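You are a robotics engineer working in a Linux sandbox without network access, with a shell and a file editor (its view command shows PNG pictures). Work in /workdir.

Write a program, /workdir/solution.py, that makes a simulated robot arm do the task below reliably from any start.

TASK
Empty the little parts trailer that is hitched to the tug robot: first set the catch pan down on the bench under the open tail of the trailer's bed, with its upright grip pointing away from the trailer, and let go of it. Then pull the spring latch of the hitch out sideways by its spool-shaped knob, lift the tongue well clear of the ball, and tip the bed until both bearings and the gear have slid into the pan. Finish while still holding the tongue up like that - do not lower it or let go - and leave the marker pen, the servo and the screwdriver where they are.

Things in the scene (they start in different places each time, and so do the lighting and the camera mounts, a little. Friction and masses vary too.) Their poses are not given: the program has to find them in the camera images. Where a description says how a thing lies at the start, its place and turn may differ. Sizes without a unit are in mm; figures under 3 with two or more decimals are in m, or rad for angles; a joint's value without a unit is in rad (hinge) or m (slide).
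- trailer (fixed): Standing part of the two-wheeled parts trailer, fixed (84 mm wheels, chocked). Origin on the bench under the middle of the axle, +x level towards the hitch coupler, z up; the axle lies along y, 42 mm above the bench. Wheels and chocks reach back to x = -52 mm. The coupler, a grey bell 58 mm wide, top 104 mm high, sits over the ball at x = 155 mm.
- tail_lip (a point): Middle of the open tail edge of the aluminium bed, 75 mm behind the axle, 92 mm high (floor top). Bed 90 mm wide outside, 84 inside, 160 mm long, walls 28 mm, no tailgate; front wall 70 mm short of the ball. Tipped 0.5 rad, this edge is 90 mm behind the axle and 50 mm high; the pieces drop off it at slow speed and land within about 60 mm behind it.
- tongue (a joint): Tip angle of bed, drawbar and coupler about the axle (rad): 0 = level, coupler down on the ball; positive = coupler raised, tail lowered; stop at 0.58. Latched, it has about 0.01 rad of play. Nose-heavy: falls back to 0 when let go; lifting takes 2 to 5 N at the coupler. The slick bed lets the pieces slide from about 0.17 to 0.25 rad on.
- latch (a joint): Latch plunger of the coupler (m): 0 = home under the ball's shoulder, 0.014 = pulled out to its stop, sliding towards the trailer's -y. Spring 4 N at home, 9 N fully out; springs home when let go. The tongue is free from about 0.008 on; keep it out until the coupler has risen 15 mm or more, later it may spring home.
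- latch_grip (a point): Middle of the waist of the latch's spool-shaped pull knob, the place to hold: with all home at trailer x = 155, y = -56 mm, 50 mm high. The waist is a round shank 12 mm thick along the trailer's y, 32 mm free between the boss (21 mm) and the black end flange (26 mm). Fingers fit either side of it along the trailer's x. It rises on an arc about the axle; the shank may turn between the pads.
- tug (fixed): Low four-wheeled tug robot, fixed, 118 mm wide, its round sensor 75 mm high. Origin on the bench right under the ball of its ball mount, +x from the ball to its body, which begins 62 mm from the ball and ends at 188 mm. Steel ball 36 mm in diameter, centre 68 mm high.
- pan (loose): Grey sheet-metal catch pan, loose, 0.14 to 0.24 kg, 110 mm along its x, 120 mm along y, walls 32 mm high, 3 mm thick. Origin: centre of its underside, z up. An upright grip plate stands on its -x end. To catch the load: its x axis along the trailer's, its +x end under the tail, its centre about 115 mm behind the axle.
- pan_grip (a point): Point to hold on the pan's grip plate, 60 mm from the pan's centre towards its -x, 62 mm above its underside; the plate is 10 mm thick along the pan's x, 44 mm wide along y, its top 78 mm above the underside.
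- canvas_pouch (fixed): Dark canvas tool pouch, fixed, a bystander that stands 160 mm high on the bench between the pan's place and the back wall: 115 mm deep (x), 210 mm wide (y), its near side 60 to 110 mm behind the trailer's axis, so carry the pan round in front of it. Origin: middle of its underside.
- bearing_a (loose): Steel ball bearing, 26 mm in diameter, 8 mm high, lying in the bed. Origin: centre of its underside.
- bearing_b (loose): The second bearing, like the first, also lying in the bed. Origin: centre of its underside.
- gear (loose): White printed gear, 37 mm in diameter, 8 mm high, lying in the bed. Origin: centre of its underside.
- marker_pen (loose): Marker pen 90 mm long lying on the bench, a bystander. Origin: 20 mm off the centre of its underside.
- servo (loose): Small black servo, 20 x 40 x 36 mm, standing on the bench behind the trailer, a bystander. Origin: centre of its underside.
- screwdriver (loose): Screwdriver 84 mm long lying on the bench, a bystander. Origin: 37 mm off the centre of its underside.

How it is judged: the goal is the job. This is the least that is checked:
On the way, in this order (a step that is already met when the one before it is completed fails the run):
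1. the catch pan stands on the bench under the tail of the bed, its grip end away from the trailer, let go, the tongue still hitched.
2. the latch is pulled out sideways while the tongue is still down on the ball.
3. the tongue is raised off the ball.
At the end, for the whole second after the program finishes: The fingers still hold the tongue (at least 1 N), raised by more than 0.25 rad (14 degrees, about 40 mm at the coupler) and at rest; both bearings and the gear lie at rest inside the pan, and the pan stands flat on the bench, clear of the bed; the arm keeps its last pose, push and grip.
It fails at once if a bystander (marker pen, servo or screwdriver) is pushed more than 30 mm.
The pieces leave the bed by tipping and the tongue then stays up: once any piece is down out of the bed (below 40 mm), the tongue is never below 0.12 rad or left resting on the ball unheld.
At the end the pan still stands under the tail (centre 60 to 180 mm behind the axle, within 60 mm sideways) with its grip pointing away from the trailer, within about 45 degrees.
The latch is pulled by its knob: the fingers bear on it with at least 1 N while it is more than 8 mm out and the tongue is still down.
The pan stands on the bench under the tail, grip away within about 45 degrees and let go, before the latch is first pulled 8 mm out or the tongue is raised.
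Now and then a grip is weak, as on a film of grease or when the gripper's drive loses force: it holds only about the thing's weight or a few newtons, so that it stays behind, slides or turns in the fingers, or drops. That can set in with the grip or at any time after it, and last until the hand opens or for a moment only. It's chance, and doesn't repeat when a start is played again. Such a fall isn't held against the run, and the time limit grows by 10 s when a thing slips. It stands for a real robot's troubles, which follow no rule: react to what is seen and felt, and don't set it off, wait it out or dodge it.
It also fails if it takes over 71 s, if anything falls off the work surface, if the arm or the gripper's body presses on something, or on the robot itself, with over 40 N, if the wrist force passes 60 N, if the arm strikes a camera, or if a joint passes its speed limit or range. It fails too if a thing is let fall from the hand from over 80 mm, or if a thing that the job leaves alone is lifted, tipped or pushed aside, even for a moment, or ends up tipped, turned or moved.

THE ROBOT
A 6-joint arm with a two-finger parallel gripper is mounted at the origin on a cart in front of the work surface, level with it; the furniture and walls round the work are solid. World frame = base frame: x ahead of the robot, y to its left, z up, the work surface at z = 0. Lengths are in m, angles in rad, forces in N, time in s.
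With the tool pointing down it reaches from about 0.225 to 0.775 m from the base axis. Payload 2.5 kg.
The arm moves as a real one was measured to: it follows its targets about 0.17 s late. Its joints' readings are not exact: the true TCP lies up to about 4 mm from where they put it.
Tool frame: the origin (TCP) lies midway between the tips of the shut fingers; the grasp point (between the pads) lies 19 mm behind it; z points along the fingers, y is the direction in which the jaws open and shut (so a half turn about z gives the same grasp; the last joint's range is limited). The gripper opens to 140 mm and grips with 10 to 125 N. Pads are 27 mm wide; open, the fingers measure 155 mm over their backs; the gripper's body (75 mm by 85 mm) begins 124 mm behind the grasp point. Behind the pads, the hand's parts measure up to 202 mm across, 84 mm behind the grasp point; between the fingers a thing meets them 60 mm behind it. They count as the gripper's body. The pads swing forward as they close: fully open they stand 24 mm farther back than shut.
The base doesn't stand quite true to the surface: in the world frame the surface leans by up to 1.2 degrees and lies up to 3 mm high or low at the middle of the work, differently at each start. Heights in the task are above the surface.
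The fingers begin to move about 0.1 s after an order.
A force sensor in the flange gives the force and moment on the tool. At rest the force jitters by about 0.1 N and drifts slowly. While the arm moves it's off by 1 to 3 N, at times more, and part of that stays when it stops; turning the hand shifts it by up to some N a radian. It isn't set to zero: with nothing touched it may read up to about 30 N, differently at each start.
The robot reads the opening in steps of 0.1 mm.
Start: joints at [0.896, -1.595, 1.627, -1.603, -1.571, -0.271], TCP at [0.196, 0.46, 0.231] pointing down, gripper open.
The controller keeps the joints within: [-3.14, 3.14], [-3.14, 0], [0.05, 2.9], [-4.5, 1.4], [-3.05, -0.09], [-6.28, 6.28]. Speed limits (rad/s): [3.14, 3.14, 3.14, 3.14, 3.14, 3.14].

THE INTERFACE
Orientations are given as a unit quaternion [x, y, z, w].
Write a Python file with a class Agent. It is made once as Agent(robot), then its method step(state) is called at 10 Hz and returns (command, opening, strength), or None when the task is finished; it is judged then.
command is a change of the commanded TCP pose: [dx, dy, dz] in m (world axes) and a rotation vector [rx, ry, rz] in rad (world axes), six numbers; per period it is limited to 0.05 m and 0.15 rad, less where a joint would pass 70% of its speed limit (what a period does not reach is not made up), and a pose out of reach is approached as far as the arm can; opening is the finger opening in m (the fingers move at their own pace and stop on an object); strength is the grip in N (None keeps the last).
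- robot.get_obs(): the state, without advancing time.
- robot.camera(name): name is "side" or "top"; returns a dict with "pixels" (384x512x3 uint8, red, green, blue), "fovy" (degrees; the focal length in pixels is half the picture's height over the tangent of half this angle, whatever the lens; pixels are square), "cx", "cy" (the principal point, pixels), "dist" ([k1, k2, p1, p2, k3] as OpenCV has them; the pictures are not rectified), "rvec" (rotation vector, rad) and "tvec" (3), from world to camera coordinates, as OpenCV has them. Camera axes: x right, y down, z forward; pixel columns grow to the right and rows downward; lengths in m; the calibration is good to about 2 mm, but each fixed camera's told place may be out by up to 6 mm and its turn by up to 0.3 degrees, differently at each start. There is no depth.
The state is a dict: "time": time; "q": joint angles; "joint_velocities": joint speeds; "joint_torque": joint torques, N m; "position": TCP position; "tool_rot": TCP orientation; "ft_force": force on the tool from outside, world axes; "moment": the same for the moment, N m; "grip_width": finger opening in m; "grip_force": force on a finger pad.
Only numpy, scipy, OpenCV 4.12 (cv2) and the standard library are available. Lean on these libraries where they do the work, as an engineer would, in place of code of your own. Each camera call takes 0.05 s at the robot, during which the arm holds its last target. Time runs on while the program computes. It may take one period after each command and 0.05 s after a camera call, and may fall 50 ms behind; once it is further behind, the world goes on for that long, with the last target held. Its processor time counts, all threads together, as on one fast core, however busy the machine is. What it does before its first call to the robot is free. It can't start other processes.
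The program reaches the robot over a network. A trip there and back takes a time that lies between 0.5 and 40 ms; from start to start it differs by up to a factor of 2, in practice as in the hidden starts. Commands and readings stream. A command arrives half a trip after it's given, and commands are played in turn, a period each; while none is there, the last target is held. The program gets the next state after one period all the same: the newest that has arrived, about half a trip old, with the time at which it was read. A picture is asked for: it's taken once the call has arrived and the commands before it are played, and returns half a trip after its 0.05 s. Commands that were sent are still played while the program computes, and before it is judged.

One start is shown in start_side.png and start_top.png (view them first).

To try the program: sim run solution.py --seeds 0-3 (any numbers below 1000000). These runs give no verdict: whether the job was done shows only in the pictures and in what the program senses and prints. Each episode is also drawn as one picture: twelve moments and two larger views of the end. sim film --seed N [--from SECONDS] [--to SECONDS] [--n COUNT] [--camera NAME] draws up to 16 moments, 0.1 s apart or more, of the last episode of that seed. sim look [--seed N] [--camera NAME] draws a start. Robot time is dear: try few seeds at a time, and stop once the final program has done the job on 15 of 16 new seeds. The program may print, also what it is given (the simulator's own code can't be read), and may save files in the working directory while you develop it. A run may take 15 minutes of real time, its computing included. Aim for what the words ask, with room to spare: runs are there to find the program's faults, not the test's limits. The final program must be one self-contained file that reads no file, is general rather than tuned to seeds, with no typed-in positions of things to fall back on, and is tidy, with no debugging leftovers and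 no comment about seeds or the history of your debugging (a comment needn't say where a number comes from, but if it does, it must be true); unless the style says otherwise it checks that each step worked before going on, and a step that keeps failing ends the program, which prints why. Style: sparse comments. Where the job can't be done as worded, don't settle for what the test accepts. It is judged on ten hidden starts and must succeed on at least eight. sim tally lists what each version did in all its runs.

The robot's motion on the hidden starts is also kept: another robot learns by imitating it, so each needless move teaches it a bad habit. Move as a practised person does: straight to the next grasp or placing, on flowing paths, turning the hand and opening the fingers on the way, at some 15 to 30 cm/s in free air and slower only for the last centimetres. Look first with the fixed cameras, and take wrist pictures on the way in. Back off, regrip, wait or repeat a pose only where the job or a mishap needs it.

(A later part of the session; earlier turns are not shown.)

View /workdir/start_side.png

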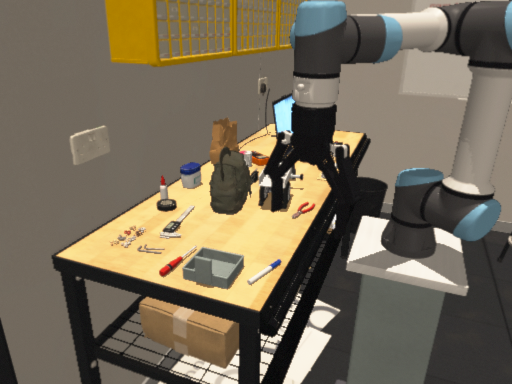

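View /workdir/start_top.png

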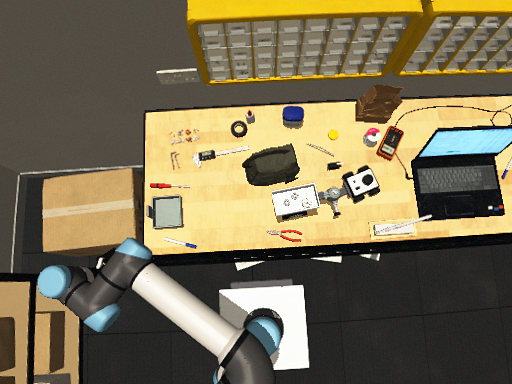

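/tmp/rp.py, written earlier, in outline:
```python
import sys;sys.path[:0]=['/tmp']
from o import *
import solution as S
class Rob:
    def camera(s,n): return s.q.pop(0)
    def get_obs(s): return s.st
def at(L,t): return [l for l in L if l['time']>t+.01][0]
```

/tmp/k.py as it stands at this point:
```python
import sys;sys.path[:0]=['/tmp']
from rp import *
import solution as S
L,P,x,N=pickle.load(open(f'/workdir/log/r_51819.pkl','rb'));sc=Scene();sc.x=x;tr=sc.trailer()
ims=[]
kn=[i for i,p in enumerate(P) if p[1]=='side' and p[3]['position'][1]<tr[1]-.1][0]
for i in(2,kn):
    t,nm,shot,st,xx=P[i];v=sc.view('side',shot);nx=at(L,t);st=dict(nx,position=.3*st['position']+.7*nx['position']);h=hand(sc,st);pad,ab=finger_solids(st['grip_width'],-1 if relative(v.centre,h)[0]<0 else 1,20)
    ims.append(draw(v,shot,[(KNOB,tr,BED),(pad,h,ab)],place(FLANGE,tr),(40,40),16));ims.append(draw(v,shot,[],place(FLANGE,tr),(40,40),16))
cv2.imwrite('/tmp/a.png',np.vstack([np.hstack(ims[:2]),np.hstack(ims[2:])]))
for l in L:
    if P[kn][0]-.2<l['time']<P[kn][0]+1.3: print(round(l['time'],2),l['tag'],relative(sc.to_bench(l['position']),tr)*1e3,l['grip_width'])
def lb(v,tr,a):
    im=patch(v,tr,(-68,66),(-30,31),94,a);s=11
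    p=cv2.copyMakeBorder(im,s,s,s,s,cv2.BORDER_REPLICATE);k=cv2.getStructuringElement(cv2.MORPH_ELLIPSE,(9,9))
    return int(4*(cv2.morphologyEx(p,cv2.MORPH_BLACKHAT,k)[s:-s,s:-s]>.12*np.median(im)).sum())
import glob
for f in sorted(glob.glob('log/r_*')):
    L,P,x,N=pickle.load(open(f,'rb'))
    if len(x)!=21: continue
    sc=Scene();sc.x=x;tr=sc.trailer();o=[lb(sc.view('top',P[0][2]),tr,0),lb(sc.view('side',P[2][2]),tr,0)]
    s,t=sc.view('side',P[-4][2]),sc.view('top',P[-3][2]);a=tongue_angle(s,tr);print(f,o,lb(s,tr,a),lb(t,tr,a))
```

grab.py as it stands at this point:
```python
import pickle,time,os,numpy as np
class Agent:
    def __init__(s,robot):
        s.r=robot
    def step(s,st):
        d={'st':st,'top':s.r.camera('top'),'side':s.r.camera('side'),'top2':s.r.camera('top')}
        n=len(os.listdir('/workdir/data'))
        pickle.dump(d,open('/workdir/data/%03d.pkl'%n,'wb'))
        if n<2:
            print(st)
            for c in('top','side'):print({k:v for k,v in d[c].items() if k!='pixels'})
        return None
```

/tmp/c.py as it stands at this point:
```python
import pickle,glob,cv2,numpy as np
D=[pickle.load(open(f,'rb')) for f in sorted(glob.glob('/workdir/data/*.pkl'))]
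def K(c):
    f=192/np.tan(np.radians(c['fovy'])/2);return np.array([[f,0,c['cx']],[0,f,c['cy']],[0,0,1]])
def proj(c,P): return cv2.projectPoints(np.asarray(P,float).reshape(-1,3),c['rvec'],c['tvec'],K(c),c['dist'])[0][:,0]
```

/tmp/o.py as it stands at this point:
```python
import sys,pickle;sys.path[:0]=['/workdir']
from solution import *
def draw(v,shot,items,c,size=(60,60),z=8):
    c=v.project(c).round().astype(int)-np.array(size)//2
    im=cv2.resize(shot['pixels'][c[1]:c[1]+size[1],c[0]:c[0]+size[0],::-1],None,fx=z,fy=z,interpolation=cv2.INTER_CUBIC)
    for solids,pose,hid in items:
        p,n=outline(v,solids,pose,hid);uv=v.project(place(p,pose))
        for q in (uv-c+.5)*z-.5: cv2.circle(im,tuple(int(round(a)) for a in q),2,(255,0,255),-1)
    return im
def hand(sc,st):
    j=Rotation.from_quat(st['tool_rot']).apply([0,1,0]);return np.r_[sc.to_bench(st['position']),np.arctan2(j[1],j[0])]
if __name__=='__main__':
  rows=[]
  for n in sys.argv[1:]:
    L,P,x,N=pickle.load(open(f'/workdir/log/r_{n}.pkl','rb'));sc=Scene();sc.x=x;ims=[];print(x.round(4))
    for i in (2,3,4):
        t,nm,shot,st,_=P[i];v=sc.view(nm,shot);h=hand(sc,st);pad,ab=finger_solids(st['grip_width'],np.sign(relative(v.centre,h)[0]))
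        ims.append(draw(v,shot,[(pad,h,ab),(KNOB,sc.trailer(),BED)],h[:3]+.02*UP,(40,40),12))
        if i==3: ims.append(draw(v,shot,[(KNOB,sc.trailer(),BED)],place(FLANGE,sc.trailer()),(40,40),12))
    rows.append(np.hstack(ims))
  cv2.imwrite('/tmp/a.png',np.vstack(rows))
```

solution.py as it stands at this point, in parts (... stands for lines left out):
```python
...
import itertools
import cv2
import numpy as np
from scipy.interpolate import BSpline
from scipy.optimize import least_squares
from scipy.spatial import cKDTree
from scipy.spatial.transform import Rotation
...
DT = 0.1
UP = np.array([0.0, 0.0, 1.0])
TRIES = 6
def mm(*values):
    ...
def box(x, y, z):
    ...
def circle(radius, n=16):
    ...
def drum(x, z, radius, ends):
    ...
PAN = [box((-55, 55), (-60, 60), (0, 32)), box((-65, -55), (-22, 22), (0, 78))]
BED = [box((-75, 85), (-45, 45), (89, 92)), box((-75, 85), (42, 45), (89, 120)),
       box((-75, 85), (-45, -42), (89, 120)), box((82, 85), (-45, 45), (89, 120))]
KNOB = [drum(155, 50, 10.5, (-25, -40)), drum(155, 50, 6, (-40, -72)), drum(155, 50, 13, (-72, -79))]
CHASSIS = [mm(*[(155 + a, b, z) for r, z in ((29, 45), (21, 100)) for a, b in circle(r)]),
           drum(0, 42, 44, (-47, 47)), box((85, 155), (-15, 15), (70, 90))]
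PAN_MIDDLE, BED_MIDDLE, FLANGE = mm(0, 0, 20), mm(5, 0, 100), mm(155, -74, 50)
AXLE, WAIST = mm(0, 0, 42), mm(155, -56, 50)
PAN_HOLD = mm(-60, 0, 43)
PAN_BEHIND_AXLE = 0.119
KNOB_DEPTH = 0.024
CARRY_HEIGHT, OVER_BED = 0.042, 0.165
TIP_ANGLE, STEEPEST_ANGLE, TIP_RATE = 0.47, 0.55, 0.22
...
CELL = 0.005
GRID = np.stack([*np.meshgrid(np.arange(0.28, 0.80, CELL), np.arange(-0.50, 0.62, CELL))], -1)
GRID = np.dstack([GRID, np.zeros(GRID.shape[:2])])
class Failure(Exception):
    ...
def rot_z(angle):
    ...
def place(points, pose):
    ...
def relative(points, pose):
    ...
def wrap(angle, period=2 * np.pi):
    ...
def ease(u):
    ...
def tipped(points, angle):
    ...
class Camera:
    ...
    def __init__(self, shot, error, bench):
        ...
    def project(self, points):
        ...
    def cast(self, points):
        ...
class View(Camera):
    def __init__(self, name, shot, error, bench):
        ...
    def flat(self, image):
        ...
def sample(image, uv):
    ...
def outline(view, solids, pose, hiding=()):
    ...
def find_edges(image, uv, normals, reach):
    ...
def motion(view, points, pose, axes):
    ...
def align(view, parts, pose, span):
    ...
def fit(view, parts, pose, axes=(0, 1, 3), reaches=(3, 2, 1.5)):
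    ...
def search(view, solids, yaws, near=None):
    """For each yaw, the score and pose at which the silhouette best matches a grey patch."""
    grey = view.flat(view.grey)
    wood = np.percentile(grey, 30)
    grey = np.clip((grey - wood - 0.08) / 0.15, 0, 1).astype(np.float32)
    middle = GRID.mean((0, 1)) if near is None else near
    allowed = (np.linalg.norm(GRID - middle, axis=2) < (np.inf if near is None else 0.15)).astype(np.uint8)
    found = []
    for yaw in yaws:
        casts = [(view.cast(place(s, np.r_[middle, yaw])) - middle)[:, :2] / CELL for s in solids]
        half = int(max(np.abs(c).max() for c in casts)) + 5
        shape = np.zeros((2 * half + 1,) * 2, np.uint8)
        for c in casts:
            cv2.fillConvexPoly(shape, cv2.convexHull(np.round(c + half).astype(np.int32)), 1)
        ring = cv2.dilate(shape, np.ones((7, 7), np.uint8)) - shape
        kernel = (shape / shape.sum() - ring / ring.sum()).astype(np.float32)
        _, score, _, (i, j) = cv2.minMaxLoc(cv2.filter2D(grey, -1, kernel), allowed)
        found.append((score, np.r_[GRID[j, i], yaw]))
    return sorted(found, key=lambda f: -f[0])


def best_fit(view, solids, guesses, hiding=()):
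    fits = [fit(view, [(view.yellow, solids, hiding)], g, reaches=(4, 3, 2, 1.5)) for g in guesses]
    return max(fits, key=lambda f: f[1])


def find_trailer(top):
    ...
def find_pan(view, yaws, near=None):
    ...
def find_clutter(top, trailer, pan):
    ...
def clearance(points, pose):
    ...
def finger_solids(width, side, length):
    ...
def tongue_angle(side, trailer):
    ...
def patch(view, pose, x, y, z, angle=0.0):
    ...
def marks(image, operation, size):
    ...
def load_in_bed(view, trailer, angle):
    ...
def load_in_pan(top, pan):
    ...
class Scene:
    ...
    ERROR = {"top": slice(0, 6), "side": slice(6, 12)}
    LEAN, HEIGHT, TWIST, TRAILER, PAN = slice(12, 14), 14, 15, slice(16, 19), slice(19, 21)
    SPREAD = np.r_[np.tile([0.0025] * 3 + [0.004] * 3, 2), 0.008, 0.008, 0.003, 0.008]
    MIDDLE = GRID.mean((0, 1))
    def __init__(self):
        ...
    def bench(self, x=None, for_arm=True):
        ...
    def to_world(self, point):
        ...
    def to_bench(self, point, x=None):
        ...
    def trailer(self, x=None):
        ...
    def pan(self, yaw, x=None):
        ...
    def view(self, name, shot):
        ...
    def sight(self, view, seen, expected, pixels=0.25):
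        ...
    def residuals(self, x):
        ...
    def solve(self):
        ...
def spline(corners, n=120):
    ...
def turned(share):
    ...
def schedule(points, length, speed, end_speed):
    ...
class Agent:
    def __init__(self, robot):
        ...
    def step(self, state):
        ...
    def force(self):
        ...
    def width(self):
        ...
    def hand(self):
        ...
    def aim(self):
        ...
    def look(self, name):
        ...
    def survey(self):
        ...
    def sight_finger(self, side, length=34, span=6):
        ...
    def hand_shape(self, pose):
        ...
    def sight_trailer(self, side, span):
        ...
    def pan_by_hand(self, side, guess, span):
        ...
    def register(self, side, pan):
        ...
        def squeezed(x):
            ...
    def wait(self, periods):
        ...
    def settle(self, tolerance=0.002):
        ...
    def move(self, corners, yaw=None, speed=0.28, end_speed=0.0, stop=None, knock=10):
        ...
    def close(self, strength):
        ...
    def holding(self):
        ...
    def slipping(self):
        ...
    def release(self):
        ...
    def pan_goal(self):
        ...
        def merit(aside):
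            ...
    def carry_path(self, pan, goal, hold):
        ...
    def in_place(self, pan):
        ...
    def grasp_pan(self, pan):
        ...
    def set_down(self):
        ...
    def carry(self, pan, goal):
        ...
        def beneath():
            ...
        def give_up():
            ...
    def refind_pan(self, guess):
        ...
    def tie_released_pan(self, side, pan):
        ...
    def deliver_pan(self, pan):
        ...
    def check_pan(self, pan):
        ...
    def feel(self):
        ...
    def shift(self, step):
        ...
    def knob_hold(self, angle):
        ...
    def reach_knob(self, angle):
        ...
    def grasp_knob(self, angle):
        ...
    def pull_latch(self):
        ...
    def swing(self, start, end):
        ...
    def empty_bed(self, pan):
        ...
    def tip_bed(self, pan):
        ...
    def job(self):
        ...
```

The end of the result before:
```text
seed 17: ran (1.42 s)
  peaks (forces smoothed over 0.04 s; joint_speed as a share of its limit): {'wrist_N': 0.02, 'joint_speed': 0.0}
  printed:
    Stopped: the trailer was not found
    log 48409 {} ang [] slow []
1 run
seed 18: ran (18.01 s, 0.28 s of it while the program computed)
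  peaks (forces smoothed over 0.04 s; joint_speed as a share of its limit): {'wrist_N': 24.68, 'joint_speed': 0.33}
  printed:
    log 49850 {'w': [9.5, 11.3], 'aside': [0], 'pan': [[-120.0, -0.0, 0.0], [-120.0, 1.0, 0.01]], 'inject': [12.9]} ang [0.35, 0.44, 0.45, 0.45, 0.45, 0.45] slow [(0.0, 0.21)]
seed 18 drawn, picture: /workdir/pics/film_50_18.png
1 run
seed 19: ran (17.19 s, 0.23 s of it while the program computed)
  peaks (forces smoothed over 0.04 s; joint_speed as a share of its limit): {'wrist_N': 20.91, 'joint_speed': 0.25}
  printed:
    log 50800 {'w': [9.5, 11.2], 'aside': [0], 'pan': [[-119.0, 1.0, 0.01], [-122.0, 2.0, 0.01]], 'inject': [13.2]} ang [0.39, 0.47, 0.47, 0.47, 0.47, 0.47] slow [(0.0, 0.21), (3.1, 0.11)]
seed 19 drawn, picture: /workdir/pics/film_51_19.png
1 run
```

```bash
cd /workdir; cat > /tmp/k.py <<'E'
import sys;sys.path[:0]=['/tmp']
from rp import *
L,P,x,N=pickle.load(open(f'/workdir/log/r_48409.pkl','rb'));sc=Scene()
v=sc.view('top',P[0][2]);r=search(v,BED,np.radians(np.arange(-130,-49,5)))
np.set_printoptions(precision=3)
for s,p in r[:4]:print(s,p,fit(v,[(v.yellow,BED+KNOB,CHASSIS)],p,reaches=(4,3,2,1.5)))
tr,q=find_trailer(v)
im=draw(v,P[0][2],[(BED+KNOB,tr,CHASSIS)],np.array([.47,-.05,0]),(300,130),5)
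g=np.clip((v.grey-.3)*300,0,255).astype(np.uint8)
sh=dict(P[0][2],pixels=np.dstack([g]*3));y=np.clip(v.yellow*2,0,255).astype(np.uint8);sh2=dict(sh,pixels=np.dstack([y]*3))
cv2.imwrite('/tmp/a.png',np.vstack([im]+[draw(v,s,[],np.array([.47,-.05,0]),(300,130),5) for s in(sh,sh2)]))
E
python3 /tmp/k.py
```

View /tmp/a.png

```text
0.7883840799331665 [ 0.46  -0.35   0.    -1.571] (array([ 0.466, -0.329,  0.   , -1.531]), np.float64(0.46111111111111114))
0.7821632623672485 [ 0.46  -0.35   0.    -1.484] (array([ 0.466, -0.335,  0.   , -1.53 ]), np.float64(0.4388888888888889))
0.7433602213859558 [ 0.455 -0.35   0.    -1.396] (array([ 0.466, -0.333,  0.   , -1.53 ]), np.float64(0.45))
0.7144822478294373 [ 0.465 -0.345  0.    -1.658] (array([ 0.465, -0.32 ,  0.   , -1.531]), np.float64(0.9166666666666666))
```

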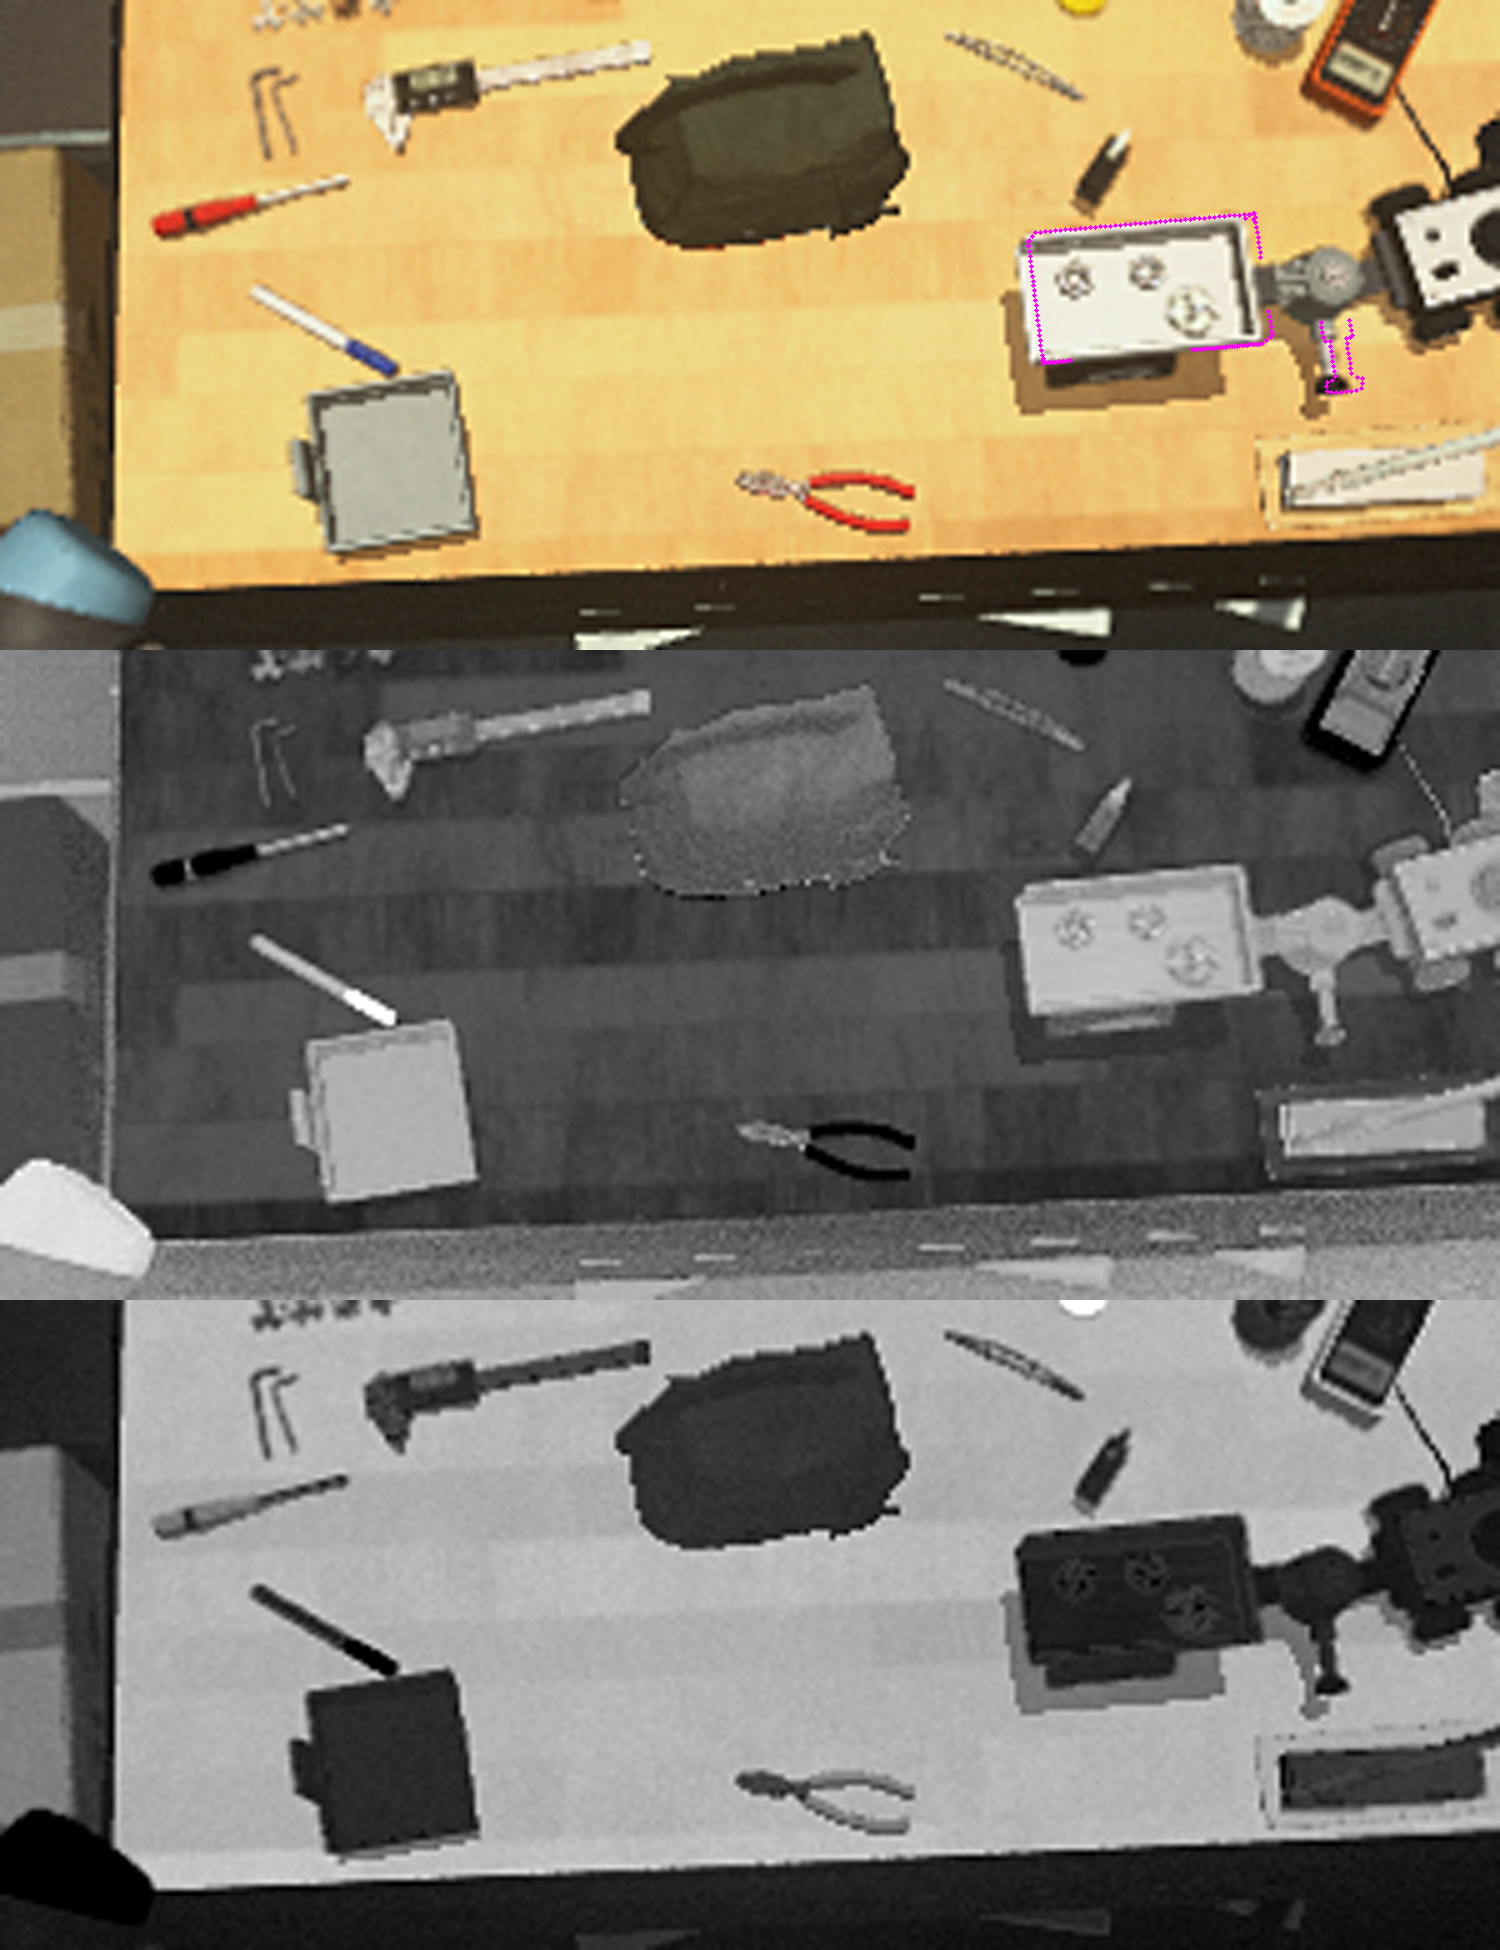

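```bash
cd /workdir; python3 - <<'E'
s=open('solution.py').read()
def rep(a,b,n=1):
    global s
    assert s.count(a)==n,(a,s.count(a))
    s=s.replace(a,b)
rep('''    found = []
''','''    parallax = 1 - solids[0][:, 2].mean() / view.centre[2]
    found = []
''')
rep('np.r_[GRID[j, i], yaw]','np.r_[middle + (GRID[j, i] - middle) * parallax, yaw]')
rep('''    fits = [fit(view, [(view.yellow, solids, hiding)], g, reaches=(4, 3, 2, 1.5)) for g in guesses]
    return max(fits, key=lambda f: f[1])
''','''    """Fit from each guess in turn, until one fits well."""
    parts = [(view.yellow, solids, hiding)]
    fits = []
    for guess in guesses:
        fits.append(fit(view, parts, align(view, parts, guess, 4), reaches=(4, 3, 2, 1.5)))
        if fits[-1][1] > 0.87:
            break
    return max(fits, key=lambda f: f[1])
''')
rep('rough[:2]','rough[:5]')
rep('near)[:4]','near)[:8]')
open('solution.py','w').write(s)
E
sed -i 's/,.top2.:s.r.camera(.top.)//; s/n=len(os.listdir(.\/workdir\/data.))/n=int(d["top"]["tvec"][1]*1e6)/' grab.py; sim run grab.py --seeds 100-139 | tail -1
cat > /tmp/sv.py <<'E'
import sys,glob,time;sys.path[:0]=['/tmp']
from rp import *
import solution as S
Q=[];bf=S.best_fit
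def b(*a):
    r=bf(*a);Q.append(round(float(r[1]),2));return r
S.best_fit=b
np.set_printoptions(precision=3);ims=[]
for f in sorted(glob.glob('/workdir/data/*.pkl')):
    d=pickle.load(open(f,'rb'));r=Rob();r.q=[d['top'],d['side']];a=Agent(r);Q.clear();t=time.process_time()
    try: pan=a.survey()
    except Failure as e: print(f,'FAIL',e,Q);continue
    t=time.process_time()-t;sc=a.scene;tr=sc.trailer();g=a.pan_goal();a.target=sc.to_world(place(PAN_HOLD,pan));t2=time.process_time()
    c=a.carry_path(pan,g,PAN_HOLD);t2=time.process_time()-t2;pts,Ln=spline([a.aim,*c],40);pouch=place(a.clutter[0],tr)
    ps=[np.r_[(p-rot_z(y)@PAN_HOLD)*[1,1,0],y] for p,y in zip(pts,pan[3]+wrap(g[3]-pan[3])*turned(np.linspace(0,1,40)))]
    cl=[clearance(pouch,p)*1e3 for p in ps];ev=a.clutter[1];ev=ev[np.abs(ev[:,1])>.045]
    sv=sc.view('side',d['side']);p2,q2=find_pan(sv,pan[3]+.2+np.radians(np.arange(-60,61,10)),pan[:3]+[.03,-.04,0])
    print(f[-10:-4],Q,'t %.2f %.2f'%(t,t2),len(sc.sightings),'res %.1f'%np.abs(sc.residuals(sc.x)).max(),tr[[0,1,3]],pan[[0,1,3]],'aside %.0f'%(relative(g[:3],tr)[1]*1e3),len(c),'clear %.0f %.0f %.0f | %.0f'%(cl[0],min(cl),cl[-1],clearance(place(ev,tr),g)*1e3),'refind %.0f %.2f'%(np.linalg.norm(p2[:2]-pan[:2])*1e3,p2[3]-pan[3]))
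    v=sc.view('top',d['top']);ims.append(draw(v,d['top'],[(BED+KNOB,tr,CHASSIS),(PAN,pan,())]+[(PAN[:1],p,()) for p in ps[13::13]],np.array([.48,-.02,0]),(260,90),2))
ims=ims[-40:]
cv2.imwrite('/tmp/a.png',np.vstack([np.hstack(ims[i:i+4]) for i in range(0,40,4)]))
E
sed -i 's/for a in q),2,/for a in q),2 if z>3 else 0,/' /tmp/o.py; python3 /tmp/sv.py
```

View /tmp/a.png

```text
40 run
ta/000 [0.88, 0.92, 0.87] t 0.18 0.01 4 res 1.0 [ 0.461 -0.086 -1.411] [ 0.491  0.165 -0.924] aside -0 5 clear 89 22 30 | 25 refind 1 0.01
ta/001 [0.9, 0.97, 0.99] t 0.15 0.01 4 res 0.1 [ 0.46  -0.207 -1.401] [ 0.448  0.127 -1.525] aside 2 5 clear 74 28 41 | 12 refind 0 -0.02
ta/002 [0.88, 0.86, 0.9] t 0.22 0.01 4 res 0.5 [ 0.453 -0.137 -1.428] [ 0.485  0.253 -1.115] aside 0 5 clear 183 33 44 | 16 refind 0 0.01
ta/003 [0.91, 0.97, 0.72] t 0.16 0.01 4 res 0.1 [ 0.457 -0.153 -1.586] [ 0.481  0.292 -1.13 ] aside -0 5 clear 219 28 29 | 29 refind 0 -0.01
ta/004 [0.91, 0.94, 0.84] t 0.15 0.01 4 res 0.2 [ 0.47  -0.163 -1.549] [ 0.518  0.154 -1.843] aside -4 7 clear 56 17 17 | 17 refind 0 0.01
ta/005 [0.98, 0.97, 0.93] t 0.15 0.01 4 res 0.6 [ 0.461 -0.215 -1.59 ] [ 0.523  0.257 -1.778] aside -2 7 clear 154 16 16 | 16 refind 0 0.03
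ta/006 [0.79, 0.99, 0.92] t 0.22 0.01 4 res 1.3 [ 0.453 -0.082 -1.525] [ 0.425  0.241 -1.4  ] aside -0 5 clear 186 35 35 | 35 refind 1 -0.01
ta/007 [0.84, 0.98, 0.93] t 0.23 0.01 4 res 0.4 [ 0.443 -0.255 -1.554] [ 0.445  0.236 -1.852] aside -0 5 clear 160 39 49 | 20 refind 0 -0.00
ta/008 [0.97, 0.96, 0.87] t 0.14 0.01 4 res 1.6 [ 0.483 -0.184 -1.447] [ 0.387  0.213 -0.92 ] aside -0 5 clear 202 24 24 | 24 refind 3 0.01
ta/009 [0.98, 0.95, 0.79] t 0.15 0.01 4 res 0.1 [ 0.461 -0.186 -1.574] [ 0.478  0.334 -0.936] aside -0 5 clear 247 23 23 | 23 refind 0 0.02
ta/010 [0.89, 0.96, 0.97] t 0.14 0.01 4 res 0.8 [ 0.456 -0.094 -1.447] [ 0.492  0.2   -1.62 ] aside -0 5 clear 115 28 37 | 29 refind 1 0.02
ta/011 [0.98, 0.96, 0.85] t 0.15 0.01 4 res 1.2 [ 0.471 -0.228 -1.589] [ 0.438  0.256 -1.414] aside -4 7 clear 190 16 16 | 14 refind 0 0.00
ta/012 [0.95, 0.96, 0.83] t 0.15 0.01 4 res 0.0 [ 0.499 -0.251 -1.568] [ 0.394  0.291 -1.021] aside -12 7 clear 255 3 3 | 3 refind 0 0.00
ta/013 [0.87, 0.96, 0.84] t 0.22 0.01 4 res 0.3 [ 0.464 -0.292 -1.424] [ 0.381  0.34  -1.472] aside -0 5 clear 281 50 52 | 22 refind 0 0.00
ta/014 [0.9, 0.98, 0.97] t 0.14 0.01 4 res 0.8 [ 0.468 -0.252 -1.556] [ 0.401  0.136 -1.367] aside 0 5 clear 114 24 24 | 24 refind 1 0.01
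ta/015 [0.91, 0.96, 0.9] t 0.15 0.01 4 res 0.3 [ 0.445 -0.046 -1.59 ] [ 0.39   0.189 -0.933] aside 0 5 clear 173 39 39 | 39 refind 0 -0.01
ta/016 [0.92, 0.94, 0.92] t 0.15 0.01 4 res 1.0 [ 0.466 -0.323 -1.529] [ 0.378  0.225 -1.446] aside 0 5 clear 190 27 32 | 32 refind 0 -0.00
ta/017 [0.88, 0.97, 0.85] t 0.16 0.01 4 res 0.1 [ 0.453 -0.11  -1.587] [ 0.463  0.305 -1.893] aside -0 5 clear 209 26 29 | 29 refind 0 -0.01
ta/018 [0.92, 1.0, 0.89] t 0.15 0.01 4 res 0.4 [ 0.47  -0.131 -1.526] [ 0.536  0.137 -1.492] aside -0 7 clear 53 17 17 | 17 refind 0 0.01
ta/019 [0.82, 0.97, 0.86] t 0.23 0.01 4 res 0.4 [ 0.461 -0.135 -1.582] [ 0.418  0.233 -1.435] aside -0 5 clear 173 23 23 | 23 refind 0 -0.01
ta/020 [0.79, 0.98, 0.73] t 0.23 0.01 4 res 0.5 [ 0.457 -0.299 -1.493] [ 0.531  0.134 -1.759] aside -0 7 clear 40 32 45 | 20 refind 0 0.02
ta/021 [0.83, 0.98, 0.84] t 0.22 0.01 4 res 2.9 [ 0.509 -0.292 -1.587] [ 0.44   0.306 -1.897] aside -12 7 clear 221 -2 -2 | -2 refind 2 0.02
ta/022 [0.85, 0.98, 0.87] t 0.23 0.01 4 res 0.2 [ 0.445 -0.156 -1.502] [ 0.449  0.209 -1.554] aside -0 5 clear 143 40 46 | 14 refind 0 0.00
ta/023 [0.89, 0.95, 0.99] t 0.15 0.01 4 res 1.3 [ 0.49  -0.286 -1.584] [ 0.489  0.361 -1.303] aside -12 7 clear 286 10 10 | 10 refind 1 0.02
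483465 [0.93, 0.94, 0.99] t 0.15 0.01 4 res 0.1 [ 0.451 -0.262 -1.589] [ 0.382  0.221 -1.053] aside -0 5 clear 202 33 33 | 33 refind 0 -0.01
485075 [0.8, 0.94, 0.73] t 0.22 0.01 4 res 0.8 [ 0.449 -0.319 -1.4  ] [ 0.391  0.201 -1.283] aside 6 5 clear 170 59 65 | 13 refind 1 0.02
485225 [0.94, 0.98, 0.89] t 0.14 0.01 4 res 0.2 [ 0.448 -0.207 -1.427] [ 0.504  0.199 -1.829] aside 6 7 clear 98 23 39 | 13 refind 0 0.02
485874 [0.96, 0.98, 0.95] t 0.14 0.01 4 res 0.6 [ 0.458 -0.303 -1.476] [ 0.386  0.205 -1.308] aside 0 5 clear 170 44 44 | 28 refind 1 -0.00
486447 [0.95, 0.99, 0.88] t 0.15 0.01 4 res 0.1 [ 0.462 -0.154 -1.472] [ 0.428  0.165 -1.27 ] aside -0 5 clear 121 30 30 | 30 refind 0 0.00
486887 [0.85, 0.87, 0.94] t 0.24 0.01 4 res 0.1 [ 0.447 -0.138 -1.52 ] [ 0.435  0.174 -0.907] aside 0 5 clear 139 42 42 | 21 refind 0 -0.01
487315 [0.89, 0.9, 0.9] t 0.14 0.01 4 res 1.0 [ 0.448 -0.132 -1.519] [ 0.437  0.189 -1.067] aside -0 5 clear 144 40 40 | 23 refind 1 -0.00
488372 [0.94, 0.92, 0.96] t 0.14 0.01 4 res 0.8 [ 0.473 -0.231 -1.56 ] [ 0.499  0.177 -0.997] aside -8 7 clear 106 17 17 | 17 refind 1 -0.01
491298 [0.93, 0.98, 0.89] t 0.14 0.01 4 res 1.5 [ 0.422 -0.262 -1.457] [ 0.364  0.246 -1.76 ] aside 8 5 clear 211 64 65 | 0 refind 2 -0.00
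492592 [0.95, 0.98, 0.85] t 0.15 0.01 4 res 0.2 [ 0.439 -0.241 -1.534] [ 0.396  0.267 -1.151] aside -0 5 clear 226 47 47 | 20 refind 0 -0.01
493390 [0.94, 0.97, 0.94] t 0.14 0.01 4 res 0.9 [ 0.46  -0.169 -1.417] [ 0.423  0.33  -1.736] aside 0 5 clear 253 40 43 | 14 refind 1 -0.00
494513 [0.88, 0.97, 0.87] t 0.13 0.01 4 res 1.0 [ 0.451 -0.115 -1.495] [ 0.469  0.213 -1.103] aside -0 5 clear 150 36 40 | 24 refind 1 0.00
494962 [0.93, 0.87, 0.97] t 0.20 0.01 4 res 0.3 [ 0.455 -0.277 -1.532] [ 0.452  0.119 -0.993] aside -0 7 clear 87 27 42 | 26 refind 0 -0.01
496644 [0.87, 0.96, 0.93] t 0.22 0.01 4 res 0.1 [ 0.442 -0.23  -1.403] [ 0.487  0.207 -0.971] aside 6 5 clear 136 22 60 | 2 refind 0 0.01
496758 [0.87, 0.97, 0.87] t 0.20 0.01 4 res 0.9 [ 0.46  -0.272 -1.469] [ 0.473  0.167 -1.68 ] aside -0 7 clear 92 28 42 | 21 refind 0 0.02
498403 [0.9, 0.94, 0.82] t 0.15 0.01 4 res 0.2 [ 0.422 -0.246 -1.424] [ 0.539  0.168 -1.097] aside 8 7 clear 88 24 78 | -7 refind 0 0.00
499372 [0.93, 0.97, 0.9] t 0.14 0.01 4 res 0.7 [ 0.475 -0.28  -1.481] [ 0.484  0.226 -1.15 ] aside -0 7 clear 160 28 33 | 33 refind 1 0.01
499455 [0.91, 0.95, 0.95] t 0.14 0.01 4 res 1.9 [ 0.467 -0.16  -1.505] [ 0.452  0.26  -1.53 ] aside -0 5 clear 180 27 30 | 30 refind 2 0.02
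500701 [0.91, 0.99, 0.99] t 0.15 0.01 4 res 0.5 [ 0.456 -0.13  -1.533] [ 0.517  0.186 -1.161] aside -0 7 clear 102 27 33 | 31 refind 0 -0.01
503695 [0.93, 0.98, 0.82] t 0.14 0.01 4 res 1.7 [ 0.487 -0.243 -1.541] [ 0.534  0.199 -1.848] aside -6 7 clear 95 17 17 | 17 refind 1 0.02
503784 [0.94, 0.99, 0.84] t 0.14 0.01 4 res 3.4 [ 0.461 -0.167 -1.576] [ 0.468  0.214 -1.608] aside -6 7 clear 132 16 16 | 16 refind 6 -0.01
504183 [0.97, 0.98, 0.94] t 0.14 0.01 4 res 1.2 [ 0.454 -0.132 -1.486] [ 0.489  0.247 -1.345] aside 0 5 clear 178 24 34 | 30 refind 0 -0.00
506674 [0.97, 0.96, 0.88] t 0.15 0.01 4 res 1.1 [ 0.456 -0.24  -1.592] [ 0.407  0.265 -1.584] aside 0 5 clear 122 122 502 | 26 refind 1 0.02
507813 [0.88, 0.98, 0.87] t 0.14 0.01 4 res 0.7 [ 0.478 -0.186 -1.559] [ 0.533  0.243 -1.773] aside -12 7 clear 135 16 16 | 16 refind 1 0.00
508369 [0.93, 0.98, 0.96] t 0.15 0.01 4 res 0.1 [ 0.445 -0.177 -1.438] [ 0.416  0.129 -1.633] aside 8 5 clear 95 44 46 | 13 refind 0 0.01
508677 [0.97, 0.97, 0.85] t 0.15 0.01 4 res 0.3 [ 0.441 -0.204 -1.508] [ 0.462  0.102 -1.815] aside 2 5 clear 50 31 48 | 12 refind 0 -0.00
509507 [0.94, 0.98, 0.92] t 0.14 0.01 4 res 0.7 [ 0.438 -0.203 -1.494] [ 0.474  0.192 -1.498] aside 8 5 clear 111 26 50 | 8 refind 1 0.01
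510334 [0.88, 0.97, 0.88] t 0.16 0.01 4 res 0.5 [ 0.443 -0.254 -1.454] [ 0.413  0.195 -1.662] aside 8 5 clear 147 51 54 | 10 refind 1 0.01
510845 [0.96, 0.98, 0.79] t 0.15 0.01 4 res 0.0 [ 0.435 -0.29  -1.401] [ 0.408  0.16  -1.436] aside 8 5 clear 123 61 72 | -4 refind 0 0.01
512497 [0.89, 0.98, 0.88] t 0.15 0.01 4 res 1.5 [ 0.446 -0.313 -1.475] [ 0.47   0.191 -1.443] aside 4 7 clear 124 30 57 | 13 refind 3 -0.00
513017 [0.99, 0.96, 0.86] t 0.15 0.01 4 res 0.8 [ 0.462 -0.146 -1.411] [ 0.429  0.261 -1.077] aside -0 5 clear 213 33 34 | 23 refind 0 0.00
513376 [0.93, 0.99, 0.85] t 0.15 0.01 4 res 1.0 [ 0.451 -0.289 -1.42 ] [ 0.527  0.325 -1.573] aside -0 7 clear 237 27 58 | 13 refind 1 -0.01
515000 [0.96, 0.98, 0.98] t 0.15 0.01 4 res 0.6 [ 0.445 -0.198 -1.409] [ 0.429  0.273 -1.363] aside 8 5 clear 220 45 48 | 7 refind 0 -0.00
515169 [0.97, 0.96, 0.83] t 0.14 0.01 4 res 1.3 [ 0.452 -0.229 -1.592] [ 0.52   0.148 -1.136] aside -0 7 clear 69 23 34 | 32 refind 1 0.00
515211 [0.87, 0.99, 0.88] t 0.22 0.01 4 res 1.4 [ 0.449 -0.246 -1.488] [ 0.45   0.298 -1.556] aside -0 5 clear 218 36 50 | 13 refind 0 0.01
516430 [0.79, 0.9, 0.72] t 0.22 0.01 4 res 1.3 [ 0.463 -0.311 -1.402] [ 0.525  0.14  -1.738] aside -0 7 clear 51 30 51 | 20 refind 2 0.02
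516828 [0.96, 0.98, 0.88] t 0.15 0.01 4 res 0.9 [ 0.458 -0.294 -1.447] [ 0.441  0.169 -1.714] aside 0 5 clear 239 39 51 | 17 refind 1 0.01
517612 [0.95, 0.96, 0.83] t 0.15 0.01 4 res 0.4 [ 0.444 -0.188 -1.428] [ 0.519  0.148 -1.533] aside 8 7 clear 51 26 46 | 10 refind 0 0.01
525660 [0.97, 0.95, 0.9] t 0.15 0.01 4 res 0.3 [ 0.464 -0.263 -1.588] [ 0.534  0.152 -0.938] aside 0 7 clear 66 23 23 | 23 refind 0 0.00
531125 [0.92, 0.98, 0.95] t 0.15 0.01 4 res 2.0 [ 0.467 -0.084 -1.457] [ 0.407  0.16  -1.624] aside -0 5 clear 128 31 31 | 31 refind 2 0.02
```

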